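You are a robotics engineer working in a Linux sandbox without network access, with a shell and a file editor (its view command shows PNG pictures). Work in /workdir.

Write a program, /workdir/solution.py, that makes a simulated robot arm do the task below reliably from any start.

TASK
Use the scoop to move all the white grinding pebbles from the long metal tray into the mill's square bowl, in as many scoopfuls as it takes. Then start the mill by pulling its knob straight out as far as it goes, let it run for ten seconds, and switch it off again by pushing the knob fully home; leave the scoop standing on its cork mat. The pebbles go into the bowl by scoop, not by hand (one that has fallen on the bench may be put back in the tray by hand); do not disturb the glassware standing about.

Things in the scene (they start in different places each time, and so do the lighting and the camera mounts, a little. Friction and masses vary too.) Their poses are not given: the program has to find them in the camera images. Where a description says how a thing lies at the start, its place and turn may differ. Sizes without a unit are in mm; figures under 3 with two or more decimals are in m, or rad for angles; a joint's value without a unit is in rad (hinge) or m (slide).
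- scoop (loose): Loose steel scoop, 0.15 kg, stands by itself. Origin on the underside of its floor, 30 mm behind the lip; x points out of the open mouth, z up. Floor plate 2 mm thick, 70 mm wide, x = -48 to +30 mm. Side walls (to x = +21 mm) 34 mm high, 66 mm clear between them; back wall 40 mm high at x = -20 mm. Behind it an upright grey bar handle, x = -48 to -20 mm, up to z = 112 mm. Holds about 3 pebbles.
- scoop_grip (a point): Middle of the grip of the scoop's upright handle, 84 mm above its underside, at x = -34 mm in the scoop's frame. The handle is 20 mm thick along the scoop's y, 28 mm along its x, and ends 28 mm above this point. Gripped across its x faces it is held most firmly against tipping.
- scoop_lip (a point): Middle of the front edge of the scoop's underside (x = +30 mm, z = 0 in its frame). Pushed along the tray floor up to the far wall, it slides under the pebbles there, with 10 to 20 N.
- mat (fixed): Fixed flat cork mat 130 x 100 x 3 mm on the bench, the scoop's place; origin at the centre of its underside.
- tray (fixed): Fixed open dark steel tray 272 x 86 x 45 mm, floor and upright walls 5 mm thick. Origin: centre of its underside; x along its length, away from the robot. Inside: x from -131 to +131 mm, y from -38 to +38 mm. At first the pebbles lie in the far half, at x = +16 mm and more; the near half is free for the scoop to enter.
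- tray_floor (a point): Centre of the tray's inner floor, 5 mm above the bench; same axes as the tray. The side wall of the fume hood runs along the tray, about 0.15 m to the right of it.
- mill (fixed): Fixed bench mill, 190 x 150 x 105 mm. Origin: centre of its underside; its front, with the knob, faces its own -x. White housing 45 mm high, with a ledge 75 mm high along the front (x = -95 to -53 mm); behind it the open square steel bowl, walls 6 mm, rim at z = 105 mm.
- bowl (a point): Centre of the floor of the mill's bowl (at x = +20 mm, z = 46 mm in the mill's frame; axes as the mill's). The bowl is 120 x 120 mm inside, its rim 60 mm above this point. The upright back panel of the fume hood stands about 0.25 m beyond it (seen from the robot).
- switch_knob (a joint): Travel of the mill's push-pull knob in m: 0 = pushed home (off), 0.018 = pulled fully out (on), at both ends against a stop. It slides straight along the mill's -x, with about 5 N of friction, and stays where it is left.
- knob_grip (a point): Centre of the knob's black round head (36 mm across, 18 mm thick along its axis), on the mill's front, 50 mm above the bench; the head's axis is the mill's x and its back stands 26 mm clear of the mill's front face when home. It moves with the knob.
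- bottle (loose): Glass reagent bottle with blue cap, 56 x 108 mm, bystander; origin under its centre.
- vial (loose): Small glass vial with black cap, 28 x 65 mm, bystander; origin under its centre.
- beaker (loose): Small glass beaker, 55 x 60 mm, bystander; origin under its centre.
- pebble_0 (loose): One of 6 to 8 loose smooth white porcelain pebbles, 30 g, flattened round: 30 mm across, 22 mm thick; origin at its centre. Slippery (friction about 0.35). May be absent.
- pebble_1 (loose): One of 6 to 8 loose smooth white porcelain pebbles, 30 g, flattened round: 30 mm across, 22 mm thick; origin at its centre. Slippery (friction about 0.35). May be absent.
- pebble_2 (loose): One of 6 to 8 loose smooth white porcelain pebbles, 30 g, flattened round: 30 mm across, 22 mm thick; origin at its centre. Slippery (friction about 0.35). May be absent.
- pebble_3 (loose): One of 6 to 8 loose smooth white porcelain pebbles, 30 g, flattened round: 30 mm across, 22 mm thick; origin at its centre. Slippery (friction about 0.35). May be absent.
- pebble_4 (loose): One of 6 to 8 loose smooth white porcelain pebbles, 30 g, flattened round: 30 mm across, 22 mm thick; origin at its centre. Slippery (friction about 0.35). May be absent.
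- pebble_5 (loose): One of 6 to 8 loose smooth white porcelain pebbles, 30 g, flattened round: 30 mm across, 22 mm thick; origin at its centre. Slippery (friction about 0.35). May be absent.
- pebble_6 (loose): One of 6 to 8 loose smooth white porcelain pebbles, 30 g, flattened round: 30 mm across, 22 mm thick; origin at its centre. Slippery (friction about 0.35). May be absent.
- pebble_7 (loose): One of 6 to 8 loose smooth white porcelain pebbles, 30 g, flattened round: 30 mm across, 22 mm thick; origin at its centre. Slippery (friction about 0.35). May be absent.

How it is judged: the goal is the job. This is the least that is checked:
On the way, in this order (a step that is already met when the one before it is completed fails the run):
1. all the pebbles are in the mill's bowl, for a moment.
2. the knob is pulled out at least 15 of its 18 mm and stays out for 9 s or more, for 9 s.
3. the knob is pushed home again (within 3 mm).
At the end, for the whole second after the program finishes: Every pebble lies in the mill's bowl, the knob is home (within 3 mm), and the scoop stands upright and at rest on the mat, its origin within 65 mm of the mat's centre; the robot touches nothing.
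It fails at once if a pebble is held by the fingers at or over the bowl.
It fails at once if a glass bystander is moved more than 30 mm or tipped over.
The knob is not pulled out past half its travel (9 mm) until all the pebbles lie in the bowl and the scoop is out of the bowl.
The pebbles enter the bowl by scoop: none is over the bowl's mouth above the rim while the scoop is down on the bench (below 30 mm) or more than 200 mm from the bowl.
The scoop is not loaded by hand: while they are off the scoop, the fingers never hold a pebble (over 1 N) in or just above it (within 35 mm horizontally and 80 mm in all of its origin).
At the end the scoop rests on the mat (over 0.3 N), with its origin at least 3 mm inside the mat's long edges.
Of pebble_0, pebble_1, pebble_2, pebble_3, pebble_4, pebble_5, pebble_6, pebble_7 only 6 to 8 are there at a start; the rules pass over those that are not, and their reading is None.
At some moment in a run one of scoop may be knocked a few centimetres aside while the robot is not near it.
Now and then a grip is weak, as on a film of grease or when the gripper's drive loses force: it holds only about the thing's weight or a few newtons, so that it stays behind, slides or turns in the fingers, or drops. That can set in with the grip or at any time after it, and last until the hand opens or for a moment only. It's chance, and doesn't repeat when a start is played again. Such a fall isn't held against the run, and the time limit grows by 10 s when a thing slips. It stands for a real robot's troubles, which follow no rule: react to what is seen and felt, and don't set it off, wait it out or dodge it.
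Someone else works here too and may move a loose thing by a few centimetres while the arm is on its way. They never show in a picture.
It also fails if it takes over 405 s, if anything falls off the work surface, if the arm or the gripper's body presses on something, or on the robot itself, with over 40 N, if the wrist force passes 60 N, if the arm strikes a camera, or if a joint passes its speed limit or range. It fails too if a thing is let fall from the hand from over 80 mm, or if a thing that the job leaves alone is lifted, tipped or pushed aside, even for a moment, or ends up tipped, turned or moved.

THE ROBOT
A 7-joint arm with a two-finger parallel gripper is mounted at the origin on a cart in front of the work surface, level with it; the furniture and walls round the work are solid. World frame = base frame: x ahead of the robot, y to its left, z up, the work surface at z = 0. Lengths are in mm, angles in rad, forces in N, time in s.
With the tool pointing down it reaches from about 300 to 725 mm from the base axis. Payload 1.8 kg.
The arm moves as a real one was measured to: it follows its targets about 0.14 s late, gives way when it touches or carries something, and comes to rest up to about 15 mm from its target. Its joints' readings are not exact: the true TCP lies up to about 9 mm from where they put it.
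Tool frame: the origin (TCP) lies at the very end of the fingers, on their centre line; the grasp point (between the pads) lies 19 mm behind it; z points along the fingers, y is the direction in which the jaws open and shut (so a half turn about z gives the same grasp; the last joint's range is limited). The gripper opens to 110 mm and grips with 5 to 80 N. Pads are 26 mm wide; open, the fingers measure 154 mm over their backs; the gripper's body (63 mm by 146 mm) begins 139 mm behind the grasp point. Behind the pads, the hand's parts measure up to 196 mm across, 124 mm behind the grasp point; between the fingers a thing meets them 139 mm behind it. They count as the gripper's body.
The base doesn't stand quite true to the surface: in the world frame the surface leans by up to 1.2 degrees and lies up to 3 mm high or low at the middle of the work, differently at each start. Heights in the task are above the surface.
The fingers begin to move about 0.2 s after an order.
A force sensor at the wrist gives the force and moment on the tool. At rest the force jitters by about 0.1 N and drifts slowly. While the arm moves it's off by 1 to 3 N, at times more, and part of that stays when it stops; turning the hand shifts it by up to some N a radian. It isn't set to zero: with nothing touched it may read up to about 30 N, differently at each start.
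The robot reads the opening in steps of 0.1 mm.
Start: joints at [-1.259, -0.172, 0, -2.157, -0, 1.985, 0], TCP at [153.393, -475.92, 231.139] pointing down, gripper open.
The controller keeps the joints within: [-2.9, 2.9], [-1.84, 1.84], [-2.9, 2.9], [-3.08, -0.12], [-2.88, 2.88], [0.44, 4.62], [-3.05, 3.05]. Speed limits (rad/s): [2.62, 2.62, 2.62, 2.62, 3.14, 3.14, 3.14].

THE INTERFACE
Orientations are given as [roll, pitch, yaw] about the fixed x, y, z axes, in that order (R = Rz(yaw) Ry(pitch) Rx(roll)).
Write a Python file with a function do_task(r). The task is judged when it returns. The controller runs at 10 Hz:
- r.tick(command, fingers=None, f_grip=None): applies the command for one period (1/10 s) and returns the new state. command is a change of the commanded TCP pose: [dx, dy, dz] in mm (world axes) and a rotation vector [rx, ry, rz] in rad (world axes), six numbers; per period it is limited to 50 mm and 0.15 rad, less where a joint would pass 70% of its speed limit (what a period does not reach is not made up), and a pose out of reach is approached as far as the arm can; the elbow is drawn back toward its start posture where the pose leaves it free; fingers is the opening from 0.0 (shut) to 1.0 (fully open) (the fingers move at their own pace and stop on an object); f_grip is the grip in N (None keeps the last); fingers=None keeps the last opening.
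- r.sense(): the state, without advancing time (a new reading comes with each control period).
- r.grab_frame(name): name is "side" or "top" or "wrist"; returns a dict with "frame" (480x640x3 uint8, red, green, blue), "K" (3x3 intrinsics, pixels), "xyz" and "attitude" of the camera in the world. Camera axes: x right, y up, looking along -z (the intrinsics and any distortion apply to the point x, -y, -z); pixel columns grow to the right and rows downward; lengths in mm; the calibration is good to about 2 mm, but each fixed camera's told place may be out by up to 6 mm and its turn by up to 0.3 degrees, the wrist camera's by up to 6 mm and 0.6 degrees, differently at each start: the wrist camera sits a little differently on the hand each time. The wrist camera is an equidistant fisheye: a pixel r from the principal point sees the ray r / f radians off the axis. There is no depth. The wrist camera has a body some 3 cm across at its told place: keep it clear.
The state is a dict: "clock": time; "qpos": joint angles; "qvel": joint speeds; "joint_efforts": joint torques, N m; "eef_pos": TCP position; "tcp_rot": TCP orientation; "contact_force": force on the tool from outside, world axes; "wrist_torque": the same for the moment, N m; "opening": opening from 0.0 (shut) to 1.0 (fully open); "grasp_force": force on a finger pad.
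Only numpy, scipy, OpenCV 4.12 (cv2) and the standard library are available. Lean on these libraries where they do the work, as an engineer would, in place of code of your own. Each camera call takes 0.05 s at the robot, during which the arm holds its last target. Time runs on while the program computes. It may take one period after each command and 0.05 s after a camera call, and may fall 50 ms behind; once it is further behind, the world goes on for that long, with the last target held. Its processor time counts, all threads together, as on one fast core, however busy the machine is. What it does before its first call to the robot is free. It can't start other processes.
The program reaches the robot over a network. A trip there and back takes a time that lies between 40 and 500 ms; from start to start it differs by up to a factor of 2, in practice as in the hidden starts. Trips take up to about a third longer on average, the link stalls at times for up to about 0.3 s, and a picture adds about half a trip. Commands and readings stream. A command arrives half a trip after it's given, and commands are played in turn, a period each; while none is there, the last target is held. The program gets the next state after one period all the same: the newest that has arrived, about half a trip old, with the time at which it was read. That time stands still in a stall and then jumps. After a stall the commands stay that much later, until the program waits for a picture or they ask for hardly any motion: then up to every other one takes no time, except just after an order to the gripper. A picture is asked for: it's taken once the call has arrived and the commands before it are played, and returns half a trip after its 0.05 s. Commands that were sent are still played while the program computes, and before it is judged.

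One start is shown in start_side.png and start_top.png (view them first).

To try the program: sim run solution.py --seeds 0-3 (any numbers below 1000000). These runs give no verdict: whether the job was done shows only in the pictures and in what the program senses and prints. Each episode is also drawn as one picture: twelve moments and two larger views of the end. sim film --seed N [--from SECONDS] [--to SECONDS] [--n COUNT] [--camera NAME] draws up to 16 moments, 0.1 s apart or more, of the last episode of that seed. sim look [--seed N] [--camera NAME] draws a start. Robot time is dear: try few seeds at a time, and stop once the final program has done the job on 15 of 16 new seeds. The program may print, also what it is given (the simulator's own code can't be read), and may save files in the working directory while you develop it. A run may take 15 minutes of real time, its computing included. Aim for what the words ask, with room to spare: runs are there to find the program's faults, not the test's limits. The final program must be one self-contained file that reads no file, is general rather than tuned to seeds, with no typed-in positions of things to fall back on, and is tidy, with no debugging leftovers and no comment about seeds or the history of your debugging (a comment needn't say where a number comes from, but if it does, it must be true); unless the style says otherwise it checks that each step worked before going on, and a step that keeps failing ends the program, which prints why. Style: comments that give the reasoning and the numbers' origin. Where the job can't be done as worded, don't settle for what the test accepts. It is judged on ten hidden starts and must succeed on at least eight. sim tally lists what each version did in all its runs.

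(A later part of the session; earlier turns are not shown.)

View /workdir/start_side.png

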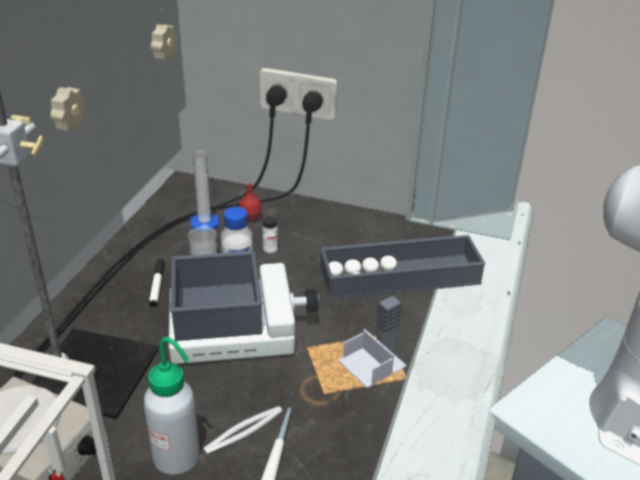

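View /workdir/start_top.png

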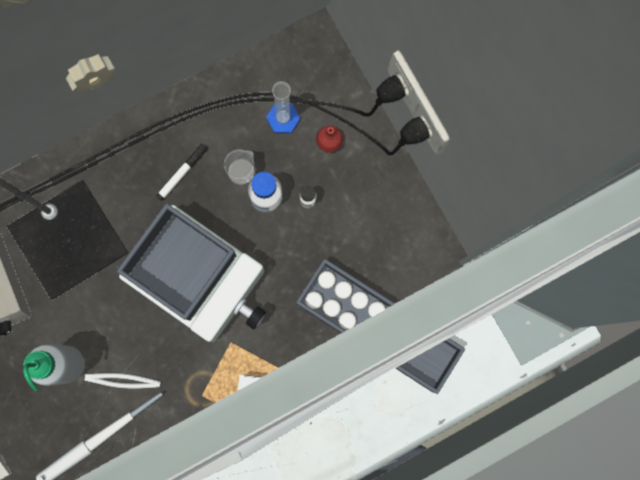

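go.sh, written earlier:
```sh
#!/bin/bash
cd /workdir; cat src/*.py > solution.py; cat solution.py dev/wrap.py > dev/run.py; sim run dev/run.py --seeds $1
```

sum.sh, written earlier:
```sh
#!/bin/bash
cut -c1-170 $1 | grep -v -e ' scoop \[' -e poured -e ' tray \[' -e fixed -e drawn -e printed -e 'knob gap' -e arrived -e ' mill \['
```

```bash
cd /workdir; cat dev/go.sh dev/sum.sh; wc -l src/*; cat src/a_head.py src/c_arm.py
```

```bash
cd /workdir; cat src/d_job.py
```

```bash
cd /workdir; cat src/b_vision.py; sim tally; ls dev
```

```text
#!/bin/bash
cd /workdir; cat src/*.py | grep -v "# DEV" > solution.py; cat src/*.py dev/wrap.py > dev/run.py; sim run dev/run.py --seeds $1
#!/bin/bash
cut -c1-170 $1 | grep -v -e ' scoop \[' -e poured -e ' tray \[' -e fixed -e drawn -e printed -e 'knob gap' -e arrived -e ' mill \['
   66 src/a_head.py
  305 src/b_vision.py
  207 src/c_arm.py
  556 src/d_job.py
 1134 total
"""Scoop the pebbles into the mill, run the mill for ten seconds, leave the scoop on its mat."""
import cv2
import numpy as np
from scipy.spatial.transform import Rotation

cv2.setNumThreads(1)


class Failure(Exception):
    """The job cannot be completed; the message says why."""


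class Upset(Exception):
    """A step went wrong in a way that setting the scoop down and starting afresh may mend."""


# ---------------------------------------------------------------- poses (4x4, mm and rad)

def pose(xyz=(0, 0, 0), yaw=0.0, pitch=0.0, roll=0.0):
    T = np.eye(4)
    T[:3, :3] = Rotation.from_euler('xyz', [roll, pitch, yaw]).as_matrix()
    T[:3, 3] = xyz
    return T


def twist(d):
    """The pose given by a translation and a rotation vector."""
    T = np.eye(4)
    T[:3, :3] = cv2.Rodrigues(np.array(d[3:], float))[0]
    T[:3, 3] = d[:3]
    return T


def untwist(T):
    return np.r_[T[:3, 3], Rotation.from_matrix(T[:3, :3]).as_rotvec()]


def difference(A, B):
    """Translation and rotation vector, in world axes, that take B to A."""
    return np.r_[A[:3, 3] - B[:3, 3], Rotation.from_matrix(A[:3, :3] @ B[:3, :3].T).as_rotvec()]


def shifted(T, d):
    """T moved by a translation and, if given, a rotation vector, both in world axes."""
    out = T.copy()
    out[:3, 3] += d[:3]
    if len(d) > 3:
        out[:3, :3] = twist(d)[:3, :3] @ T[:3, :3]
    return out


def apply(T, points):
    return np.asarray(points, float) @ T[:3, :3].T + T[:3, 3]


def heading(T):
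    return np.arctan2(T[1, 0], T[0, 0])


def wrap(angle):
    return (angle + np.pi) % (2 * np.pi) - np.pi


inv, norm = np.linalg.inv, np.linalg.norm


# ---------------------------------------------------------------- the arm

# Link table (a, d, alpha) of a Franka arm; it reproduces the reported TCP from the joint readings.
LINKS = [(0, 333, 0), (0, 0, -1), (0, 316, 1), (82.5, 0, 1), (-82.5, 384, -1), (0, 0, 1), (88, 0, 1)]
FLANGE, TOOL = 107.0, 348.3                 # along the last axis
# Logged free motion fits, to about 0.5 mm, springs at the joints and at the flange working against
# dry joint friction and a small error in the weight the controller allows for (N, m, rad).
JOINT_SPRING = np.diag([39, 35, 32, 26, 35, 26, 9.2])
FLANGE_SPRING = np.diag([425] * 3 + [15.5] * 3)
JOINT_FRICTION = np.array([1.2, 1.55, 0.46, 0.97, 0.9, 0.38, 0.38])
JOINT_SAG = np.array([0, 1.3, 0, -0.53, 0, 0, 0])
ELBOW_PULL = 0.116                          # share of joint 3's angle drawn back in a period
MAX_TRIM = np.array([12] * 3 + [0.04] * 3)  # more than this is not a flaw of the model
TO_SI = np.array([0.001] * 3 + [1] * 3)
LAG = 5                                     # periods from a command to the reading that shows it
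JAW_SPAN = 110.0
GRIP_FORCE = 80.0                           # all there is: the pads must bear the push on the lip
EMPTY_GAP = 15.0                            # less than anything that is gripped

# Outline of the open fingers in the tool frame, measured on 30 wrist pictures.
FINGERS = Model(mirrored([((12.7, 55, -3.4), (-12.7, 55, -3.4)), ((-12.7, 55, -3.4), (-12.7, 55, -100)),
                          ((12.7, 58.5, -3.4), (12.7, 84.6, -60))]), [], [], 6)


def jacobians(q):
    """Jacobians (m, rad) of the TCP and of the flange."""
    T, axes = np.eye(4), []
    for (a, d, quarter), angle in zip(LINKS, q):
        ca, sa, c, s = 1 - abs(quarter), quarter, np.cos(angle), np.sin(angle)
        T = T @ [[c, -s, 0, a], [s * ca, c * ca, -sa, -sa * d], [s * sa, c * sa, ca, ca * d], [0, 0, 0, 1]]
        axes.append(T[:3, 2:])
    z, origin = np.array(axes).transpose(2, 0, 1)
    return [np.c_[np.cross(z, origin[-1] + length * z[-1] - origin) / 1000, z].T for length in (TOOL, FLANGE)]


class Arm:
    """Moves the TCP along wanted poses.

    Friction leaves this soft arm some 6 mm short, twice the scoop's play in the tray. So each
    command leads the wanted pose by what the springs need to overcome friction and load.
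    """

    def __init__(self, r):
        self.r = r
        self.state = r.sense()
        self.wanted = self.tcp
        self.commanded = self.tcp
        self.trim = np.zeros(6)             # what the model misses, learnt while settling
        self.sliding = np.zeros(7)          # the way each joint last moved, -1 to 1
        self.load = np.zeros(6)             # wrench the tool is to exert at the TCP (N, N m)
        self.forces = [self.state['contact_force']]
        self.zero = self.forces[0]
        self.holding = False                # while set, every period checks the grip
        self.calibrate_camera()

    @property
    def tcp(self):
        return pose(self.state['eef_pos'], *self.state['tcp_rot'][::-1])

    @property
    def force(self):
        """Force from outside since the last `tare`."""
        return np.mean(self.forces[-2:], 0) - self.zero

    @property
    def gap(self):
        return self.state['opening'] * JAW_SPAN

    def tare(self):
        self.zero = np.mean(self.forces[-4:], 0)

    def step(self, wanted, correction=np.zeros(6), **gripper):
        q = self.state['qpos']
        J, J_flange = jacobians(q)
        J_inverse = np.linalg.pinv(J)
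        elbow = -ELBOW_PULL * q[2] * (np.eye(7) - J_inverse @ J)[:, 2]
        elbow = np.sign(elbow) * np.maximum(abs(elbow) - 0.001, 0)      # friction stops its last creep
        travel = J_inverse @ ((difference(wanted, self.wanted) + correction) * TO_SI) + elbow
        self.sliding = np.clip(self.sliding + travel / 0.001, -1, 1)
        self.trim = np.clip(self.trim + correction, -MAX_TRIM, MAX_TRIM)
        torque = JOINT_FRICTION * self.sliding - JOINT_SAG + J.T @ self.load
        lead = J @ np.linalg.solve(JOINT_SPRING + J_flange.T @ FLANGE_SPRING @ J_flange, torque) / TO_SI
        change = difference(shifted(wanted, lead + self.trim), self.commanded)
        # Stay under the controller's limits, because what it cuts off is not made up.
        change /= max(1, norm(change[:3]) / 45, norm(change[3:]) / 0.13,
                      abs(J_inverse @ (change * TO_SI)).max() / 0.15)
        self.state = self.r.tick(change, **gripper)
        self.commanded, self.wanted = shifted(self.commanded, change), wanted
        self.forces = self.forces[-5:] + [self.state['contact_force']]
        if self.holding and (self.gap < EMPTY_GAP or self.state['grasp_force'] < 0.75 * GRIP_FORCE):
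            raise Upset('the grip on the scoop gave way')

    def wait(self, periods):
        for _ in range(periods):
            self.step(self.wanted)

    def rest(self):
        """Wait until the readings show the arm standing still."""
        self.wait(LAG - 1)
        for _ in range(10):
            before, clock = self.tcp, self.state['clock']
            self.wait(1)
            if self.state['clock'] > clock + 0.04 and norm(difference(self.tcp, before)[:3]) < 0.3:
                return

    def move(self, goal, speed=200, turn=0.8, about=np.eye(4), stop=None):
        """Smooth straight move of the tool-fixed frame `about` to `goal`; False if `stop()` ended it."""
        start = self.wanted @ about
        d = difference(goal, start)
        n = max(3, int(np.ceil(10 * max(norm(d[:3]) / speed, norm(d[3:]) / turn))) + 2)
        for i in range(1, n + 1):
            self.step(shifted(start, d * (0.5 - 0.5 * np.cos(np.pi * i / n))) @ inv(about))
            if stop and stop():
                return False
            if norm(self.force) > 22:
                raise Upset('the hand ran into something')
        return True

    def push(self, about, direction, distance, speed, limit, down=0.0):
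        """Slide the frame `about` along a world direction, leaning on what holds it back.

        The force grows, up to `limit`, only while the tool hangs back, so little is stored in the
        arm's springs when the obstacle gives. Returns the time at which it last made headway.
        """
        start = self.wanted @ about
        origin = (self.tcp @ about)[:3, 3]
        lever = (start[:3, 3] - self.wanted[:3, 3]) / 1000
        asked, effort, mark, arrived = [0.0] * LAG, 0.0, 0.0, self.state['clock']
        for _ in range(int(10 * distance / speed) + 80):
            made = ((self.tcp @ about)[:3, 3] - origin) @ direction
            if made > mark + 2:
                mark, arrived = made, self.state['clock']
            if made > distance - 2 or -self.force @ direction > limit:
                break
            if min(asked[-LAG], distance + 2) - made > 4:
                effort = min(effort + 0.7, limit + 3)
                asked.append(asked[-1])
            else:
                effort = max(effort - 0.7, 0)
                asked.append(min(asked[-1] + speed / 10, distance + 3))
            force = effort * direction - (0, 0, down)
            self.load = np.r_[force, np.cross(lever, force)]
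            self.step(shifted(start, asked[-1] * direction) @ inv(about))
        self.wait(2)
        made = ((self.tcp @ about)[:3, 3] - origin) @ direction
        load = self.load
        for share in np.linspace(0.8, 0, 5):
            self.load = share * load
            self.step(shifted(start, (made + share * (asked[-1] - made)) * direction) @ inv(about))
        return arrived

    def relax(self):
        """Stop pressing: take the pose the arm is in as the wanted one."""
        self.load = np.zeros(6)
        self.wait(LAG - 2)
        self.move(self.tcp)

    def settle(self, tolerance=1.0, tries=4):
        """In free space, trim away what is left between the wanted and the measured pose."""
        self.rest()
        for _ in range(tries):
            miss = difference(self.wanted, self.tcp)
            if norm(miss[:3]) > 25 or norm(self.force) > 8:
                raise Upset('something keeps the arm from its pose')
            if norm(miss[:3]) < tolerance and norm(miss[3:]) < tolerance / 100:
                return
            self.step(self.wanted, 0.8 * miss)
            self.rest()

    def jaws(self, gap, force=None):
        self.step(self.wanted, fingers=gap / JAW_SPAN, f_grip=force)

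    def await_jaws(self):
        self.wait(LAG)
        for _ in range(25):
            before, clock = self.gap, self.state['clock']
            self.wait(2)
            if self.state['clock'] > clock + 0.1 and abs(self.gap - before) < 0.3:
                return

    def calibrate_camera(self):
        """Find how the wrist camera really sits on the hand from where it sees the fingers."""
        view = View(self.r.grab_frame('wrist'), fisheye=True)
        self.told_mount = view.T = inv(self.tcp) @ view.T
        fingers, quality = fit([view], FINGERS, np.eye(4), [3] * 3 + [0.006] * 3)
        if quality < 0.6:
            raise Failure('the wrist camera does not show the fingers')
        self.mount = inv(fingers) @ self.told_mount

    def look(self):
        """A wrist picture, with the hand masked; `view.tcp` is the TCP when it was taken."""
        view = View(self.r.grab_frame('wrist'), fisheye=True)
        self.state = self.r.sense()
        view.tcp = view.T @ inv(self.told_mount)
        view.T = view.tcp @ self.mount
        # Boxes and wedges a little larger than the parts of the hand that the camera sees.
        inner = self.gap / 2 - 1.5
        finger = [(x, inner + y, z) for x in (-15, 15)
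                  for y, z in ((0, -1), (7, -1), (23, -35), (39, -70), (46, -150), (0, -150), (0, -70))]
        body = [(33, y, -169) for y in np.linspace(-75, 75, 21)] + [(33, y, -215) for y in (75, 20, -20, -75)]
        left, right, body = (view.project(apply(view.tcp, part)).round().astype(np.int32)
                             for part in (finger, np.multiply(finger, (1, -1, 1)), body))
        for polygon in (cv2.convexHull(left), cv2.convexHull(right), body):
            cv2.fillPoly(view.clear, [polygon], 0)
        return view
```

```text
# ---------------------------------------------------------------- the job

# The tool in the scoop's frame. The jaws close across the handle's x faces, 9 mm below the named
# grip point so that more of the handle lies between the fingers. The camera is then on the scoop's
# right, where the hood's wall is; leaning the hand 8 degrees to the left takes it 28 mm further off.
GRIP = pose((-34, 0, 75), roll=-0.14) @ pose((0, 0, -19), yaw=-np.pi / 2, roll=np.pi)
LIP, HEEL = pose((30, 0, 0)), pose((-48, 0, 0))
CLEAR = 130.0                   # carrying height: over the bowl's rim (105) and the bottle (108)
DIG, CARRY, POUR = 0.05, -0.33, 0.7     # the scoop's pitch, nose down positive; pebbles slide at 0.34
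KNOB_TRAVEL = 18.0
RUN_TIME = 10.0
NEAREST = -30.0                 # tray x of a pebble behind which the 78 mm scoop just fits in the tray
TRAY_INSIDE, BOWL_INSIDE = (-131, 131, -38, 38), (-40, 80, -60, 60)
LOOSE = (3, 3, 8, 0.01, 0.01, 0.02)     # how far (1 sigma, as a twist) a fit may go from a coarse find
SURE = 0.55                     # right fits have 0.65 to 0.9 of their edges matched, wrong ones less


def level(T, z):
    return pose((T[0, 3], T[1, 3], z), heading(T))


def azimuth(T):
    return np.arctan2(T[1, 3], T[0, 3])


def packed_front(pebbles):
    """x of the nearest pebble once all are pushed up the tray against its far wall and each other."""
    placed = []
    for _, y in sorted(map(tuple, pebbles), reverse=True):
        stops = [px - np.sqrt(30 ** 2 - (py - y) ** 2) for px, py in placed if abs(py - y) < 30]
        placed.append((min(stops + [131 - 15]), y))
    return min(x for x, _ in placed)


class Job:
    def __init__(self, r):
        self.r = r
        self.arm = Arm(r)
        self.held = inv(GRIP)           # the scoop in the tool frame, while it is gripped
        self.loaded = False             # whether the scoop may have pebbles on it
        self.pours = 0
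        self.started = None             # when the knob reached its outer stop

    def say(self, text):
        print(f'{self.arm.state["clock"]:5.1f} s: {text}')

    def note(self, *a):  # DEV
        print('      %.1f' % self.arm.state['clock'], *[np.round(untwist(x) * [1, 1, 1, 57.3, 57.3, 57.3], 1) if np.shape(x) == (4, 4) else x if isinstance(x, str) else np.round(np.array(x, float), 2).tolist() for x in a])  # DEV

    def fixed_view(self, name):
        return View(self.r.grab_frame(name))

    def travel(self, goal):
        """Take the empty hand to `goal` at a height that clears the scoop's handle and the glass."""
        arm = self.arm
        for T in (arm.wanted, goal):
            if T[2, 3] < CLEAR + 20:
                arm.move(shifted(T, (0, 0, CLEAR + 25 - T[2, 3])), 150)
        arm.move(goal)

    # ------------------------------------------------------------ finding things

    def survey(self):
        """Rough poses from the fixed cameras, then exact ones, in the arm's own terms, from the wrist."""
        arm = self.arm
        views = [self.fixed_view('top'), self.fixed_view('side')]
        ahead = np.radians(np.arange(-45, 120, 2.5))
        reach = ((500, 50, 0), 360)     # the part of the bench that the arm can work on
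        self.tray, _ = locate(views, TRAY, *reach, ahead, 3, LOOSE)
        self.mill, _ = locate(views, MILL, *reach, ahead, 3, LOOSE)
        self.mat = pose(find_cork(views[1]))
        self.note('fixed', self.tray, self.mill, self.mat)  # DEV
        self.mill_from_top, _ = fit(views[:1], MILL, self.mill, LOOSE)

        self.enter_hood()
        mill_view = self.look_at_mill()
        self.knob_home = knob_edge(mill_view, self.mill)
        tray_view = self.look_at_tray()
        self.tray = self.pin_down(tray_view, TRAY, self.tray, 'tray')
        self.total = len(find_pebbles(tray_view, self.tray, TRAY_INSIDE, 16))
        if not 6 <= self.total <= 8:
            raise Failure(f'{self.total} pebbles are seen in the tray, not 6 to 8')
        self.say(f'{self.total} pebbles in the tray')

        bench = (self.tray[2, 3] + self.mill[2, 3]) / 2
        self.mat[2, 3] = bench
        mat_view = self.look_over(self.mat)
        yaws = heading(self.tray) + np.radians(np.arange(-90, 90, 2.5))
        self.mat, quality = locate([mat_view], MAT, self.mat[:3, 3], 60, yaws, 2, (3, 3, 5, 0.01, 0.01, 0.02))
        self.note('mat', self.mat, quality)  # DEV
        if quality < SURE or np.ptp([T[2, 3] for T in (self.mat, self.tray, self.mill)]) > 16:
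            raise Failure('mat, tray and mill are not found standing on one bench')
        self.scoop = self.mat @ pose((0, 0, 3))
        # What looks like a pebble on the bench now (the vial, a pen) is not to be taken for one later.
        self.decoys = [p for view in (mill_view, tray_view, mat_view) for p in self.white_spots(view, 0.4)]

    def enter_hood(self):
        """The arm starts outside the hood's right post: draw the hand in, and swing it round."""
        arm = self.arm
        start = arm.tcp
        radius, height = 340, CLEAR + 60        # near the shortest reach, well inside the post
        first, last = azimuth(start), azimuth(self.mat)
        arm.move(pose((radius * np.cos(first), radius * np.sin(first), height), first, roll=np.pi), 130)
        for share in 0.5 - 0.5 * np.cos(np.linspace(0, np.pi, 28)[1:]):
            angle = first + share * (last - first)
            arm.step(pose((radius * np.cos(angle), radius * np.sin(angle), height), angle, roll=np.pi))

    def pin_down(self, view, model, rough, name):
        """The pose of a fixed thing in a wrist picture; cameras and arm disagree by up to 20 mm."""
        yaws = heading(rough) + np.linspace(-0.05, 0.05, 7)
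        T, quality = best_of(locate([view], model, (*rough[:2, 3], z), 30, yaws, 2, LOOSE) for z in (-10, 2, 14))
        self.note(name, T, quality)  # DEV
        if quality < SURE:
            raise Failure(f'the wrist camera does not find the {name}')
        return T

    def look_at_mill(self):
        self.travel(self.mill @ pose((-88, 0, 165), roll=np.pi))
        self.arm.rest()
        view = self.arm.look()
        self.mill = self.pin_down(view, MILL, self.mill, 'mill')
        return view

    def look_at_tray(self):
        return self.look_over(self.tray @ pose((35, 60, 0)))

    def look_over(self, T):
        """A picture from above a place, with the fingers out of the way to its left."""
        self.travel(pose((T[0, 3], T[1, 3], T[2, 3] + 110), heading(self.tray)) @ pose((25, 25, 0)) @ GRIP)
        self.arm.rest()
        return self.arm.look()

    def find_scoop(self):
        """The scoop, near where it was last known to be: on the bench or, after a fall, on something."""
        view = self.look_over(self.scoop)
        yaws = np.radians(np.arange(0, 360, 4))

        def attempt(z, tilt, slack):
            centre = (*self.scoop[:2, 3], self.mat[2, 3] + z)
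            return locate([view], SCOOP, centre, 100, yaws, 2, (2, 2, 4 + 60 * slack, slack, slack, 0.03), tilt)

        scoop, quality = attempt(3, np.eye(4), 0.015)
        if quality < 0.7:
            # On pebbles, the tray's rim or the bowl's floor it is higher, and may lean by half a radian.
            tilts = [np.eye(4)] + [twist((0, 0, 0, k * np.cos(a), k * np.sin(a), 0))
                                   for k, n in ((0.22, 4), (0.45, 8)) for a in np.arange(n) * 2 * np.pi / n]
            scoop, quality = best_of([(scoop, quality)] + [attempt(z, tilt, 0.06)
                                                           for z in (15, 40, 65) for tilt in tilts])
        self.note('scoop', scoop, quality)  # DEV
        if quality < 0.62:
            raise Upset('the scoop is not to be seen standing')
        return scoop

    def white_spots(self, view, least):
        """World places of things that look like pebbles on the open bench in a wrist picture."""
        view.cover(TRAY, self.tray)
        view.cover(MILL, self.mill)
        foot = pose((*view.eye[:2], self.mat[2, 3]))
        return [apply(foot, (x, y, 0)) for x, y in find_pebbles(view, foot, (-260, 260, -260, 260), 11, least, 0)]

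    def count(self):
        """The pebbles in the tray, seen with the scoop held to one side, and the number in the bowl."""
        arm = self.arm
        arm.move(self.tray @ pose((50, 85, CLEAR)), about=self.held @ LIP)
        arm.rest()
        view = arm.look()
        view.cover(SCOOP, view.tcp @ self.held)
        in_bowl = find_pebbles(self.fixed_view('top'), self.mill_from_top, BOWL_INSIDE, 57)
        return find_pebbles(view, self.tray, TRAY_INSIDE, 16), len(in_bowl)

    # ------------------------------------------------------------ handling the scoop

    def pick_scoop(self):
        arm = self.arm
        arm.jaws(JAW_SPAN)
        scoop = self.find_scoop()
        # Look again from just above the handle, and once more round it: it may have been moved.
        for lift, gap in ((80, 75), (0, None)):
            self.scoop = scoop
            arm.tare()
            if not arm.move(scoop @ pose((0, 0, lift)) @ GRIP, 200 if lift else 60,
                            stop=lambda: arm.force[2] > 6 and not lift):
                raise Upset('the fingers met something on their way down to the handle')
            arm.settle(2, 2)
            scoop, quality = fit([arm.look()], SCOOP, scoop, (2, 2, 3, 0.02, 0.02, 0.02))
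            self.note('scoop', scoop, quality)  # DEV
            if quality < SURE or norm(difference(scoop, self.scoop)[:2]) > 6:
                raise Upset('the scoop has been moved')
            if gap:
                arm.jaws(gap)
        arm.jaws(0, GRIP_FORCE)
        arm.await_jaws()
        if not 23 < arm.gap < 30:           # the 28 mm handle reads 25.5 mm at full grip
            raise Upset(f'the jaws closed to {arm.gap:.0f} mm, not on the handle')
        # Closing has centred the handle between the pads; the other coordinates stay as they were seen.
        self.held = inv(arm.tcp) @ scoop @ pose(((inv(scoop) @ arm.tcp @ inv(GRIP))[0, 3], 0, 0))
        arm.holding = True
        # A short lift first: if the scoop stays behind, it is still standing where it was.
        # It also draws the scoop out from under the knob, should it have been knocked there.
        away = -self.mill[:3, 0] * np.clip(6 - self.knob_clearance(scoop, 0), 0, 30) * (scoop[2, 3] < 30)
        arm.move(shifted(arm.wanted, away + (0, 0, 15)), 40)
        arm.rest()
        self.check_hold(arm.look())
        self.raise_scoop()

    def raise_scoop(self):
        now = self.arm.wanted @ self.held
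        self.arm.move(level(now, max(now[2, 3], self.mat[2, 3] + CLEAR)), 130, 0.5, about=self.held)

    def check_hold(self, view, update=True):
        """Measure the scoop in the hand; raises if it has slid or turned. Returns its pose."""
        expected = view.tcp @ self.held
        scoop, quality = fit([view], SCOOP, expected, (1, 1.5, 2, 0.02, 0.008, 0.01))
        shift = untwist(inv(expected) @ scoop)
        self.note('held', inv(scoop) @ view.tcp @ inv(GRIP), quality)  # DEV
        if quality < SURE or norm(shift[:3]) > 5:
            raise Upset('the scoop has slipped in the fingers')
        if update:
            self.held = inv(view.tcp) @ scoop
        return scoop

    def knob_clearance(self, scoop, reach):
        """Gap in plan between the scoop and the knob's head, widened by `reach` outward and sideways."""
        x, y = apply(inv(self.mill) @ scoop, SCOOP.mid[SCOOP.mid[:, 2] < 3])[:, :2].T
        return np.maximum(-139 - reach - x, abs(y) - 18 - reach).min()

    def parking_place(self):
        """On the mat, as near its middle as leaves room for the pulled knob and the fingers round it."""
        spots = [self.mat @ pose((x, y, 3)) for x in range(-20, 11, 5) for y in range(-15, 16, 5)]
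        return min(spots, key=lambda T: norm(difference(T, self.mat)[:2])
                   + 5 * max(0, 10 - self.knob_clearance(T, KNOB_TRAVEL + 5)))

    def set_down(self, place):
        """Lower the scoop until it is felt to stand, and let go."""
        arm = self.arm
        arm.move(shifted(place, (0, 0, 14)), 90, about=self.held, stop=lambda: arm.force[2] > 7)
        arm.rest()
        arm.tare()
        arm.move(shifted(place, (0, 0, -16)), 14, about=self.held, stop=lambda: arm.force[2] > 2.5)
        arm.holding = False
        arm.relax()
        self.scoop = level(arm.tcp @ self.held, place[2, 3])
        self.note('set', inv(place) @ arm.tcp @ self.held, arm.force)  # DEV
        self.let_go()

    def let_go(self):
        arm = self.arm
        arm.jaws(75)
        arm.await_jaws()
        arm.move(shifted(arm.wanted, (0, 0, 80)), 120)
        arm.jaws(JAW_SPAN)

    def park_scoop(self):
        arm = self.arm
        place = self.parking_place()
        now = arm.wanted @ self.held
        if norm(difference(now, place)[:2]) > 40:
            self.raise_scoop()
            arm.move(shifted(place, (0, 0, CLEAR)), about=self.held)
        else:
            arm.move(shifted(place, (0, 0, max(now[2, 3] - place[2, 3], 14))), about=self.held)
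        arm.rest()
        arm.tare()
        self.set_down(place)

    def recover(self):
        """After an upset, get the scoop standing somewhere and the hand open above it."""
        arm = self.arm
        gripped, arm.holding = arm.holding, False
        arm.relax()
        arm.trim = np.zeros(6)
        arm.tare()
        scoop = arm.tcp @ self.held
        x, y, z = (inv(self.tray) @ scoop)[:3, 3]
        if not gripped or norm(difference(scoop, self.scoop)[:3]) < 8:      # it is still where it stood
            self.let_go()
        elif arm.gap < EMPTY_GAP:
            # It has fallen. Look for it from high enough to clear its handle even in the bowl.
            self.scoop = level(scoop, self.mat[2, 3] + 65)
            self.let_go()
        elif abs(y) < 5 and abs(x) < 110 and z < 70:
            self.set_down(self.tray @ pose((np.clip(x, -80, 97), 0, 5)))
        else:
            self.park_scoop()

    # ------------------------------------------------------------ moving the pebbles

    def enter_tray(self, x):
        """Lower the lip to the tray's floor at x. There is 3 mm of play on either side, so scoop and
        tray are measured in one picture, from just above the rim, where most errors cancel."""
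        arm = self.arm

        def go(z, speed, stop=None):
            return arm.move(self.tray @ pose((x, 0, z), pitch=DIG), speed, about=self.held @ LIP, stop=stop)

        go(CLEAR - 10, 200)
        for _ in range(3):
            go(62, 100)
            arm.settle(2, 1)
            view = arm.look()
            scoop = self.check_hold(view)
            tray, quality = fit([view], TRAY, self.tray, (1.5, 1.5, 2, 0.005, 0.005, 0.005), [(SCOOP, scoop)])
            self.note('tray', tray, quality)  # DEV
            if quality > SURE:
                self.tray = tray
            go(54, 40)
            arm.settle(1, 3)
            arm.tare()
            # Pictures give heights to about 4 mm, and the lip must scrape the floor: find it by touch.
            if go(12, 40, stop=lambda: arm.force[2] > 4):
                go(-8, 14, stop=lambda: arm.force[2] > 2)
            arm.rest()
            self.note('down', self.lip(), arm.force)  # DEV
            if self.lip()[2, 3] < 14:
                self.tray = self.tray @ pose((0, 0, self.lip()[2, 3] - 5))
                go(4, 40)
                return
            self.say('the scoop met something above the floor of the tray')
            arm.relax()
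        raise Upset('the scoop does not get down into the tray')

    def lip(self):
        """The lip's measured pose in the tray's frame."""
        return inv(self.tray) @ self.arm.tcp @ self.held @ LIP

    def take_scoopful(self, pebbles, misses):
        arm = self.arm
        # The lip comes down 12 mm short of the nearest pebble; the heel must clear the near wall.
        self.enter_tray(np.clip(pebbles[:, 0].min() - 27, -49, 60))
        lip, along = self.held @ LIP, self.tray[:3, 0]
        self.loaded = True
        # Push until the first pebble would meet the pan's back wall, 32 mm behind its centre. Going on
        # squeezes the row up towards the rim, so that is only done when the last try came up empty.
        goal = min(packed_front(pebbles) + 32 + 10 * misses, 132)
        arm.push(lip, along, goal - self.lip()[0, 3], 35, 20, down=3)
        self.note('pushed', goal, self.lip())  # DEV
        # Back off with the lip only a little raised: what teeters on it drops back gently and cannot
        # roll under the scoop. Tipping well back then makes safe what has stayed.
        x = self.lip()[0, 3] - 18
        arm.move(self.tray @ pose((x, 0, 13), pitch=-0.04), 22, 0.15, about=lip)
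        arm.wait(2)
        arm.move(self.tray @ pose((x - 78, 0, 12), pitch=CARRY), 50, 0.3, about=self.held @ HEEL)
        arm.move(self.tray @ pose((x - 78, 0, 30), pitch=CARRY), 50, about=self.held @ HEEL)
        arm.rest()
        self.check_hold(arm.look(), update=False)
        arm.move(self.tray @ pose((x - 78, 0, CLEAR), pitch=CARRY), 100, about=self.held @ HEEL)

    def pour(self, tilt=POUR):
        """Tip the scoop across the bowl, to the left: forward, the wrist would be out of reach."""
        arm = self.arm

        def go(y, z, pitch, speed, turn):
            arm.move(self.mill @ pose((20, y, z), np.pi / 2, pitch), speed, turn, about=self.held @ LIP)

        # Each scoopful lands a little nearer than the last, so that the pebbles do not heap up.
        y = -8 * min(self.pours, 3)
        self.pours += 1
        go(y + 12, CLEAR + 25, CARRY, 170, 0.8)
        go(y + 8, 125, 0.15, 100, 0.5)
        go(y, 98, tilt, 100, 0.4)           # the lip ends just inside the bowl, to keep the drop short
        arm.wait(8)
        self.loaded = False
        self.note('poured', arm.state['qpos'])  # DEV
        go(y, CLEAR + 5, 0.2, 100, 0.7)

    def fill_bowl(self):
        """Scoop until the tray is empty and all the pebbles are counted in the bowl."""
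        self.pick_scoop()
        if self.loaded:
            self.pour()
        shaken, misses, before = False, 0, None
        while misses < 4:
            pebbles, in_bowl = self.count()
            self.say(f'{len(pebbles)} in the tray, {in_bowl} in the bowl')
            self.note('pebbles', pebbles)  # DEV
            misses = misses + 1 if (len(pebbles), in_bowl) == before else 0
            before = len(pebbles), in_bowl
            if len(pebbles) and pebbles[:, 0].min() > NEAREST:
                self.take_scoopful(pebbles, misses)
                self.pour()
            elif not len(pebbles) and in_bowl >= self.total:
                return
            elif not len(pebbles) and not shaken:
                shaken = True
                self.pour(POUR + 0.15)      # one may be wedged in the pan
            else:
                self.park_scoop()
                if not len(pebbles) and self.count_closely() >= self.total:
                    return
                if not self.gather():
                    raise Failure('pebbles are missing, or lie where the hand cannot get at them')
                self.pick_scoop()
        raise Failure('scoopful after scoopful comes up empty')

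    def count_closely(self):
        """The number in the bowl as seen from just over it, where heaped pebbles show best."""
        counts = []
        for y in (-25, 25):
            self.travel(self.mill @ pose((-60, y, 160), roll=np.pi))
            self.arm.rest()
            counts.append(len(find_pebbles(self.arm.look(), self.mill, BOWL_INSIDE, 60, 0.5, 7)))
        return max(counts)

    # ------------------------------------------------------------ stray pebbles

    def gather(self):
        """Put pebbles that the scoop cannot reach back into the far half of the tray; whether any were."""
        moved = 0
        for x, y in find_pebbles(self.look_at_tray(), self.tray, TRAY_INSIDE, 16):
            if x <= NEAREST:
                moved += self.put_back(self.tray @ pose((x, y, 5)), heading(self.tray) - np.pi / 2)
        for look in (self.look_at_tray, self.look_at_mill, lambda: self.look_over(self.mat)):
            view = look()
            view.cover(SCOOP, self.scoop)
            for spot in self.white_spots(view, 0.8):
                # Further to the right of the tray than this, the hand would meet the hood's wall.
                reachable = 330 < norm(spot[:2]) < 715 and apply(inv(self.tray), spot)[1] > -85
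                if reachable and all(norm(spot - decoy) > 22 for decoy in self.decoys):
                    moved += self.fetch(pose(spot))
        return moved > 0

    def fetch(self, spot):
        """Check from straight above that a spot is a pebble with room round it, and put it back."""
        view = self.look_over(spot)
        view.cover(SCOOP, self.scoop)
        near = [p for p in self.white_spots(view, 0.95) if norm(p - spot[:3, 3]) < 15]
        if not near:
            return False
        clutter, yaw = freest_heading(view, pose(near[0]), azimuth(spot) + np.radians(np.arange(-75, 106, 10)))
        self.note('stray', near[0], clutter, yaw)  # DEV
        return clutter < 0.2 and self.put_back(pose(near[0]), yaw)

    def put_back(self, spot, yaw):
        """Pick up the pebble lying at `spot` with the hand at heading `yaw`; whether that worked."""
        arm = self.arm
        grasp = pose(spot[:3, 3] + (0, 0, 4), yaw, roll=np.pi)
        self.travel(shifted(grasp, (0, 0, CLEAR)))
        arm.jaws(46)
        arm.settle(1, 3)
        arm.tare()
        arm.move(shifted(grasp, (0, 0, 25)), 60, stop=lambda: arm.force[2] > 4)
        arm.move(grasp, 20, stop=lambda: arm.force[2] > 3)
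        arm.relax()
        arm.jaws(0, 15)
        arm.await_jaws()
        arm.move(shifted(arm.wanted, (0, 0, CLEAR + 20)), 100)
        caught = arm.gap > EMPTY_GAP
        self.note('caught', arm.gap)  # DEV
        if caught:
            # By way of the mat, so that it is never in the fingers over the bowl; jaws along the tray.
            drop = self.tray @ pose((40, 0, 33), -np.pi / 2, roll=np.pi)
            if apply(inv(self.mill), spot[:3, 3])[1] > 0:
                arm.move(shifted(self.mill @ pose((-190, 110, 0), roll=np.pi), (0, 0, CLEAR + 25)))
            arm.move(shifted(drop, (0, 0, CLEAR)))
            arm.settle(2, 2)
            arm.tare()
            arm.move(drop, 60)
            arm.move(shifted(drop, (0, 0, -22)), 20, stop=lambda: arm.force[2] > 2)
            arm.relax()
            self.say('a stray pebble is back in the tray')
        arm.jaws(44)
        arm.await_jaws()
        arm.move(shifted(arm.wanted, (0, 0, CLEAR if caught else 0)), 120)
        arm.jaws(JAW_SPAN)
        return caught

    # ------------------------------------------------------------ the knob

    def knob_travel(self):
        return self.knob_home - knob_edge(self.arm.look(), self.mill)

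    def shift_knob(self, target, not_before=0.0):
        """Move the knob to its stop at `target`, let go, and check by eye. Returns when it got there."""
        arm = self.arm
        direction = self.mill[:3, 0] * (-1 if target else 1)
        travel = self.knob_travel()
        for _ in range(4):
            # Pads across the head, its middle 12 mm from their tips, which stay over the scoop's walls.
            grasp = self.mill @ pose((-131 - travel, 0, 38), roll=np.pi)
            arm.jaws(62)
            if arm.wanted[2, 3] > grasp[2, 3] + 20:
                arm.move(shifted(grasp, (0, 0, 85)))
                arm.settle(2, 2)
            arm.tare()
            if not arm.move(grasp, 50, stop=lambda: arm.force[2] > 6):
                raise Upset('the fingers met something on their way down to the knob')
            arm.settle(1.5, 2)
            while arm.state['clock'] < not_before - 1:      # closing the jaws takes the last second
                arm.wait(1)
            arm.tare()
            arm.jaws(0, 45)
            arm.await_jaws()
            self.note('knob gap', arm.gap, arm.force)  # DEV
            if not 22 < arm.gap < 40:       # the pads give a few mm on the 36 mm head
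                raise Upset(f'the jaws closed to {arm.gap:.0f} mm, not on the knob')
            # The knob drags with about 5 N, so 13 N means that it is against its stop.
            arrived = arm.push(np.eye(4), direction, abs(target - travel) + 9, 18, 13)
            self.note('arrived', arrived)  # DEV
            arm.wait(2)
            arm.jaws(62)
            arm.await_jaws()
            travel = self.knob_travel()
            self.say(f'the knob is {travel:.1f} mm out')
            if abs(travel - target) < 1.5:
                return arrived
        raise Failure(f'the knob does not go to {target:.0f} mm')

    def run_mill(self):
        self.tidy_scoop()
        view = self.look_at_mill()
        if self.started is None:
            if abs(knob_edge(view, self.mill) - self.knob_home) < 2:
                self.knob_home = knob_edge(view, self.mill)     # against the same fit as later readings
            self.started = self.shift_knob(KNOB_TRAVEL)
        self.shift_knob(0, not_before=self.started + RUN_TIME)
        self.let_go()

    # ------------------------------------------------------------ the whole

    def tidy_scoop(self):
        """See that the scoop stands near the middle of its mat, clear of the knob; else put it there."""
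        if self.arm.holding:
            self.park_scoop()
        for _ in range(3):
            self.scoop = self.find_scoop()
            on_mat = inv(self.mat) @ self.scoop
            self.note('parked', on_mat)  # DEV
            if abs(on_mat[0, 3]) < 30 and abs(on_mat[1, 3]) < 24 and on_mat[2, 2] > 0.99:
                return
            self.say('the scoop is out of its place')
            self.pick_scoop()
            self.park_scoop()
        raise Failure('the scoop does not stay on its mat')

    def persist(self, step):
        """Run a step until it gets through without an upset."""
        for _ in range(6):
            try:
                return step()
            except Upset as upset:
                self.say(upset)
                self.recover()
        raise Failure('too many upsets in one step')

    def run(self):
        self.survey()
        for step in (self.fill_bowl, self.run_mill, self.tidy_scoop):
            self.persist(step)
        self.say('done: the pebbles are in the bowl, the mill has run and is off, the scoop is on its mat')


def do_task(r):
    try:
        Job(r).run()
    except (Failure, Upset) as reason:
        print('stopped:', reason)
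```

```text
# ---------------------------------------------------------------- edge models of the things

def outline(x0, x1, y0, y1, z):
    c = [(x0, y0, z), (x1, y0, z), (x1, y1, z), (x0, y1, z)]
    return [(c[i], c[(i + 1) % 4]) for i in range(4)]


def mirrored(edges):
    return edges + [tuple((x, -y, z) for x, y, z in edge) for edge in edges]


def corners(box):
    return np.array([(x, y, z) for x in box[0:2] for y in box[2:4] for z in box[4:6]], float)


class Model:
    """Straight edges cut into short pieces, and the boxes (x0, x1, y0, y1, z0, z1) that hide them.

    `key` edges are level and in plain view from above: the coarse search uses only these.
    """

    def __init__(self, key, other, boxes, piece):
        mid, half, is_key = [], [], []
        for k, (a, b) in enumerate(key + other):
            a, b = np.array(a, float), np.array(b, float)
            n = max(1, round(norm(b - a) / piece))
            for i in range(n):
                mid.append(a + (b - a) * (i + 0.5) / n)
                half.append((b - a) * 0.35 / n)
                is_key.append(k < len(key))
        self.mid, self.half, self.key = np.array(mid), np.array(half), np.array(is_key)
        self.boxes = np.array(boxes, float).reshape(-1, 6)

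    def hides(self, T, eye, points):
        """Which of the world points the thing, at pose T, hides from the eye (slab test)."""
        to_local = inv(T)
        start = apply(to_local, points)[:, None]
        ray = apply(to_local, eye) - start + 1e-9
        a = (self.boxes[:, 0::2] + 0.2 - start) / ray      # shrunk, so no box hides its own edges
        b = (self.boxes[:, 1::2] - 0.2 - start) / ray
        enter, leave = np.minimum(a, b).max(2), np.maximum(a, b).min(2)
        return ((enter < leave) & (leave > 0)).any(1)


def walls(cx, hx, hy, t, z0, z1):
    """Four walls of thickness t round an opening of half sizes hx, hy centred at x = cx."""
    x0, x1 = cx - hx, cx + hx
    return [(x0 - t, x0, -hy - t, hy + t, z0, z1), (x1, x1 + t, -hy - t, hy + t, z0, z1),
            (x0 - t, x1 + t, -hy - t, -hy, z0, z1), (x0 - t, x1 + t, hy, hy + t, z0, z1)]


# Sizes are the task's, except where pictures show more: the mill's housing has rounded edges, which
# draw its outlines in by 1 to 3 mm, and the scoop's back wall is about 2.5 mm thick.
TRAY = Model(outline(-136, 136, -43, 43, 45) + outline(-131, 131, -38, 38, 45),
             outline(-131, 131, -38, 38, 5) + outline(-136, 136, -43, 43, 0),
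             walls(0, 131, 38, 5, 0, 45), 14)
MILL = Model(outline(-46, 86, -66, 66, 105) + outline(-40, 80, -60, 60, 105) + outline(-94, -54, -73, 73, 75),
             outline(-40, 80, -60, 60, 46) + outline(-46, 86, -66, 66, 45) + outline(-95, 95, -75, 75, 42)[:3],
             walls(20, 60, 60, 6, 45, 105) + [(-95, 95, -75, 75, 0, 42), (-94, -54, -73, 73, 0, 75)], 14)
MAT = Model(outline(-65, 65, -50, 50, 3), [], [(-65, 65, -50, 50, 0, 3)], 10)
SCOOP = Model(outline(-48, 30, -35, 35, 2) + outline(-48, -20, -10, 10, 112)
              + [((-20, -35, 40), (-20, 35, 40))] + mirrored([((-20, 35, 34), (21, 35, 34))]),
              mirrored([((-18, 33, 34), (21, 33, 34)), ((21, 35, 2), (21, 35, 34)), ((-18, 33, 2), (21, 33, 2)),
                        ((-46, 10, 2), (-22, 10, 2)), ((-48, 10, 2), (-48, 10, 50))])
              + [((x, -33, z), (x, 33, z)) for x, z in ((-17.5, 40), (-17.5, 2), (-20, 2))],
              [(-48, 30, -35, 35, 0, 2), (-20, 21, 33, 35, 0, 34), (-20, 21, -35, -33, 0, 34),
               (-20, -17.5, -35, 35, 0, 40), (-48, -20, -10, 10, 0, 112)], 7)


# ---------------------------------------------------------------- pictures

class View:
    """A picture with its camera; `clear` marks the pixels that the robot's hand does not cover."""

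    def __init__(self, shot, fisheye=False):
        self.image = shot['frame'].astype(np.float32)
        self.K = np.array(shot['K'], float)
        roll, pitch, yaw = shot['attitude']
        self.T = pose(shot['xyz'], yaw, pitch, roll)
        self.fisheye = fisheye
        self.clear = np.ones(self.image.shape[:2], np.uint8)

    @property
    def eye(self):
        return self.T[:3, 3]

    def project(self, points):
        c = (np.asarray(points, float) - self.eye) @ self.T[:3, :3] * (1, -1, -1)
        if self.fisheye:
            r = np.hypot(c[..., 0], c[..., 1]) + 1e-9
            scale = np.arctan2(r, c[..., 2]) / r
        else:
            scale = 1 / c[..., 2]
        return c[..., :2] * scale[..., None] * self.K.diagonal()[:2] + self.K[:2, 2]

    def sample(self, uv, image=None):
        return cv2.remap(self.image if image is None else image, uv.astype(np.float32), None,
                         cv2.INTER_LINEAR)

    def shows(self, uv):
        return self.sample(uv, self.clear) > 0

    def cover(self, model, T):
        """Mark what the model, at pose T, takes up in the picture as not to be used."""
        points = np.concatenate([corners(box) for box in model.boxes + (-3, 3, -3, 3, -3, 3)])
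        cv2.fillConvexPoly(self.clear, cv2.convexHull(self.project(apply(T, points)).round().astype(np.int32)), 0)

    def plan(self, T, xs, ys, z):
        """The picture laid on the plane z of frame T, indexed [x, y], and where that is valid."""
        X, Y = np.meshgrid(xs, ys, indexing='ij')
        uv = self.project(apply(T, np.stack([X, Y, np.full(X.shape, z)], -1)))
        return self.sample(uv), self.shows(uv)


def edge_maps(view, T, xs, ys, z, bins):
    """Edge strength (0 to 1) on a level plane, one map for each direction of the edge's normal."""
    image, valid = view.plan(T, xs, ys, z)
    valid = cv2.erode(valid.astype(np.uint8), np.ones((3, 3)))
    image = np.log(image + 20)              # ratios of brightness, so that shade matters little
    gx, gy = (cv2.Sobel(image, cv2.CV_32F, dx, 1 - dx, scale=1 / 8) for dx in (0, 1))
    xx, xy, yy = (gx * gx).sum(2), (gx * gy).sum(2), (gy * gy).sum(2)
    size = np.sqrt(xx + yy)
    strength = size / (size + 0.04) * valid
    twice = np.arctan2(2 * xy, xx - yy)
    maps = [strength * np.exp(3 * (np.cos(twice - 2 * np.pi * k / bins) - 1)) for k in range(bins)]
    return [cv2.GaussianBlur(m.astype(np.float32), (0, 0), 0.7) for m in maps]


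def search(views, model, centre, reach, yaws, step, tilt):
    """Exhaustive search over place and yaw for a thing with a given tilt; the best distinct poses."""
    bins = 12
    mid, half = apply(tilt, model.mid[model.key]), apply(tilt, model.half[model.key])
    mid[:, 2] = np.round(mid[:, 2] / 4) * 4             # few heights, so few maps
    n, pad = int(reach / step), int(norm(mid[:, :2], axis=1).max() / step) + 2
    axis = np.arange(-n - pad, n + pad + 1) * step
    maps = {z: np.sum([edge_maps(v, pose(centre), axis, axis, z, bins) for v in views], 0)
            for z in set(mid[:, 2])}
    normal = np.arctan2(half[:, 1], half[:, 0]) + np.pi / 2
    found = []
    for yaw in yaws:
        cells = np.rint(apply(pose(yaw=yaw), mid)[:, :2] / step).astype(int) + pad
        turns = np.rint((normal + yaw) / np.pi * bins).astype(int) % bins
        total = np.zeros((2 * n + 1, 2 * n + 1), np.float32)
        for (i, j), k, z in zip(cells, turns, mid[:, 2]):
            total += maps[z][k, i:i + 2 * n + 1, j:j + 2 * n + 1]
        i, j = np.unravel_index(total.argmax(), total.shape)
        found.append((total[i, j], pose(np.add(centre, ((i - n) * step, (j - n) * step, 0)), yaw)))
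    best = []
    for _, T in sorted(found, key=lambda f: -f[0]):
        if all(norm(difference(T, B) / (10, 10, 10, 1, 1, 0.2)) > 1 for B in best):
            best.append(T)
            if len(best) == 4:
                break
    return [T @ tilt for T in best]


def edge_hits(view, model, T, reach, others):
    """Scan across each visible piece of edge for steps in colour.

    Returns the steps' offsets (pixels) and weights, and how the offset changes with a twist of T.
    """
    mid = apply(T, model.mid)
    uv = view.project(mid)
    along = view.project(apply(T, model.mid + model.half)) - uv
    length = norm(along, axis=1) + 1e-9
    normal = along[:, ::-1] * (1, -1) / length[:, None]
    use = (length > 0.8) & view.shows(uv[None])[0]
    for thing, where in ((model, T), *others):
        use &= ~thing.hides(where, view.eye, mid)
    if not use.any():
        return np.zeros((0, 6)), np.zeros((0, 6)), np.zeros((0, 6))
    uv, along, normal = uv[use], along[use], normal[use]
    offsets = np.arange(-reach - 2, reach + 2.1, 0.5)
    scan = uv[:, None] + offsets[:, None] * normal[:, None]
    profile = np.mean([view.sample(scan + k * along[:, None]) for k in (-1, -0.5, 0, 0.5, 1)], 0)
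    slope = norm(profile[:, 2:] - profile[:, :-2], axis=2)
    a, b, c = slope[:, :-2], slope[:, 1:-1], slope[:, 2:]
    peak = (b > a) & (b >= c) & view.shows(scan[:, 2:-2])
    weight = peak * b * b / (b * b + 3.5 ** 2)          # weak steps may be pixel noise
    place = offsets[2:-2] + 0.25 * peak * (a - c) / np.minimum(a - 2 * b + c, -1e-6)
    strongest = np.argsort(-weight, axis=1)[:, :6]
    steps = np.diag([0.1] * 3 + [0.001] * 3)
    J = np.stack([((view.project(apply(T @ twist(d), model.mid[use])) - uv) * normal).sum(1) / d.sum()
                  for d in steps], 1)
    return np.take_along_axis(place, strongest, 1), np.take_along_axis(weight, strongest, 1), J


def fit(views, model, start, spread, others=()):
    """Refine a pose on the edges; `spread` is how far (1 sigma, as a twist) it may be from `start`.

    Returns the pose and the share of the visible edge pieces that lie on an edge in the pictures.
    Thin walls give close parallel edges, so many starts are tried and the best total wins.
    """
    spread = np.array(spread, float)
    T = start
    scattered = np.random.default_rng(0).normal(size=(600, 6)) * spread
    sideways = np.concatenate([k * np.eye(6)[:3] * spread for k in np.linspace(-3.5, 3.5, 14)])
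    for starts in (scattered, sideways, np.zeros((0, 6))):
        place, weight, J = (np.concatenate(x) for x in
                            zip(*[edge_hits(v, model, T, 14, others) for v in views]))
        if len(J) < 12:
            return start, 0.0
        drift = untwist(inv(start) @ T)

        def agreement(d, sigma):
            miss = place - (d @ J.T)[..., None]
            return miss, weight * np.exp(-0.5 * (miss / sigma) ** 2)

        def merit(d, sigma):
            return agreement(d, sigma)[1].max(2).sum(1) - 0.5 * (((d + drift) / spread) ** 2).sum(1)

        d = np.r_[np.zeros((1, 6)), starts[np.argsort(-merit(starts, 1.5))[:32]]]
        for sigma in (1.8, 1.4, 1.0, 1.0, 0.7, 0.7):
            miss, w = agreement(d, sigma)
            w = w * w.max(2, keepdims=True) / (w.sum(2, keepdims=True) + 1e-9)
            H = (J.T * w.sum(2)[:, None]) @ J + np.diag(spread ** -2)
            g = (w * miss).sum(2) @ J - (d + drift) / spread ** 2
            d = d + np.linalg.solve(H, g[..., None])[..., 0]
        d = d[merit(d, 0.7).argmax()]
        T = T @ twist(d)
    return T, agreement(d[None], 1.0)[1].max(2).mean()


def best_of(fits):
    return max(fits, key=lambda pose_and_quality: pose_and_quality[1])


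def locate(views, model, centre, reach, yaws, step, spread, tilt=np.eye(4)):
    """Search, refine the best few finds, and return the best of them with its quality."""
    return best_of(fit(views, model, T, spread) for T in search(views, model, centre, reach, yaws, step, tilt))


def find_cork(view):
    """Centre of the largest cork-coloured patch on the bench within the arm's reach."""
    xs, ys = np.arange(200, 725, 3.0), np.arange(-500, 500, 3.0)
    hue, saturation, value = cv2.split(cv2.cvtColor(view.plan(np.eye(4), xs, ys, 3)[0], cv2.COLOR_RGB2HSV))
    cork = ((hue > 15) & (hue < 45) & (saturation > 0.35) & (value > 70)).astype(np.uint8)
    cork = cv2.morphologyEx(cork, cv2.MORPH_OPEN, np.ones((3, 3)))      # drops thin stains
    cork = cv2.morphologyEx(cork, cv2.MORPH_CLOSE, np.ones((25, 25)))   # bridges the scoop
    count, _, stats, centres = cv2.connectedComponentsWithStats(cork)
    if count < 2:
        raise Failure('the cork mat is not in view')
    j, i = centres[1 + stats[1:, cv2.CC_STAT_AREA].argmax()]
    return np.array([xs[0] + 3 * i, ys[0] + 3 * j, 0])


def find_pebbles(view, T, box, z, least=0.6, hidden=5):
    """Centres, in frame T, of the pebbles within box (x0, x1, y0, y1) at height z, the clearest first.

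    A pebble in shade is hardly brighter than lit steel, so it must pass on colour and on shape: a core
    brighter than something 11 to 18 mm away in every direction (beside another, its own dim flank).
    Because they may lie in a heap, `hidden` of the 24 directions are let off.
    """
    pad = 20
    xs, ys = np.arange(box[0] - pad, box[1] + pad + 1.0), np.arange(box[2] - pad, box[3] + pad + 1.0)
    image, valid = view.plan(T, xs, ys, z)
    shade = cv2.GaussianBlur(np.log(image.min(2) + 10), (0, 0), 0.8)
    # Steel is bluish and pebbles are not: in pictures this is under 110 for steel, over 135 for pebbles.
    white = cv2.blur(image.min(2) - 2 * np.maximum(image[..., 2] - image[..., 0], -10), (9, 9)) > 120

    def ring(radius, angle):
        i, j = pad + round(radius * np.cos(angle)), pad + round(radius * np.sin(angle))
        return shade[i:i + len(xs) - 2 * pad, j:j + len(ys) - 2 * pad]

    step = np.array([np.minimum(ring(3, a), ring(7, a)) - np.min([ring(r, a) for r in (11, 13, 15, 16.5, 18)], 0)
                     for a in np.linspace(0, 2 * np.pi, 24, endpoint=False)])
    weakest = np.clip(np.sort(step, 0)[hidden:hidden + 5] / 0.12, -1, 1).mean(0)
    # The second term only picks the middle of the patch on which the first is at its top.
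    score = cv2.GaussianBlur(weakest + 0.1 * step.mean(0), (0, 0), 1.5) * (valid & white)[pad:-pad, pad:-pad]
    found = []
    while score.max() > least:
        i, j = np.unravel_index(score.argmax(), score.shape)
        found.append((xs[i + pad], ys[j + pad]))
        SC.append(score.max())  # DEV
        cv2.circle(score, (int(j), int(i)), 17, 0, -1)
    return np.array(found).reshape(-1, 2)


SC = []  # DEV
def knob_edge(view, mill):
    """Where, along the mill's x, the bright stem seen from above ends at the knob's black head."""
    xs = np.arange(-108, -150, -0.25)
    image, valid = view.plan(mill, xs, np.arange(-3.0, 4), 57)
    shade = np.log(cv2.GaussianBlur(image.mean((1, 2))[:, None], (0, 0), 2)[:, 0] + 10)
    fall = (shade[:-8] - shade[8:]) * valid.all(1)[4:-4]
    if fall.max() < 0.25:
        raise Failure('the knob is not to be seen')
    return xs[4 + fall.argmax()]


def freest_heading(view, place, headings):
    """Of the given headings for a hand at `place`, the one with most bare bench under its fingers."""
    around, valid = view.plan(place, np.arange(-120, 120.0, 3), np.arange(-120, 120.0, 3), 0)
    bench = np.median(around[valid], 0)

    def clutter(yaw):
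        # Open round a pebble, the fingers reach 55 mm to either side at the height of the glassware.
        ys = np.r_[-55:-18, 18:55]
        image, seen = view.plan(place @ pose(yaw=yaw), np.arange(-16, 17.0), ys, 0)
        odd = (image.max(2) > 1.5 * bench.max()) | ~seen
        return (odd * (70 - abs(ys))).mean() / 35

    return min(((clutter(yaw), yaw) for yaw in headings))


version 1, dev/probe0.py: 6 runs, on seeds 0-5; peak wrist force 0 N, highest fall 0 mm, largest shift of a thing to be left alone 0 mm
version 2, dev/probe0.py: 24 runs, on seeds 6-29; peak wrist force 0 N, highest fall 0 mm, largest shift of a thing to be left alone 0 mm
version 3, dev/probe1.py: 1 runs, on seeds 1; peak wrist force 1 N, highest fall 0 mm, largest shift of a thing to be left alone 0 mm
version 4, dev/probe2.py: 1 runs, on seeds 0; peak wrist force 1 N, highest fall 0 mm, largest shift of a thing to be left alone 0 mm
version 5, dev/run.py: 1 runs, on seeds 1; peak wrist force 2 N, highest fall 0 mm, largest shift of a thing to be left alone 0 mm
version 6, dev/run.py: 1 runs, on seeds 1; peak wrist force 2 N, highest fall 0 mm, largest shift of a thing to be left alone 0 mm
version 7, dev/run.py: 1 runs, on seeds 1; peak wrist force 9 N, highest fall 44 mm, largest shift of a thing to be left alone 0 mm
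version 8, dev/run.py: 1 runs, on seeds 0; peak wrist force 36 N, highest fall 0 mm, largest shift of a thing to be left alone 0 mm
version 9, dev/run.py: 2 runs, on seeds 0,20; peak wrist force 15 N, highest fall 46 mm, largest shift of a thing to be left alone 0 mm
version 10, dev/run.py: 6 runs, on seeds 20-25; peak wrist force 16 N, highest fall 50 mm, largest shift of a thing to be left alone 0 mm
version 11, dev/run.py: 4 runs, on seeds 21,23-24,26; peak wrist force 17 N, highest fall 44 mm, largest shift of a thing to be left alone 0 mm
version 12, dev/run.py: 4 runs, on seeds 21,24,27-28; peak wrist force 22 N, highest fall 46 mm, largest shift of a thing to be left alone 0 mm
The program as it stands hasn't run.
armsim.py
fr.py
go.sh
ident.py
ident2.py
peb.py
pl.py
probe0.py
probe1.py
probe2.py
rim.py
run.py
sum.sh
u.py
wrap.py
```

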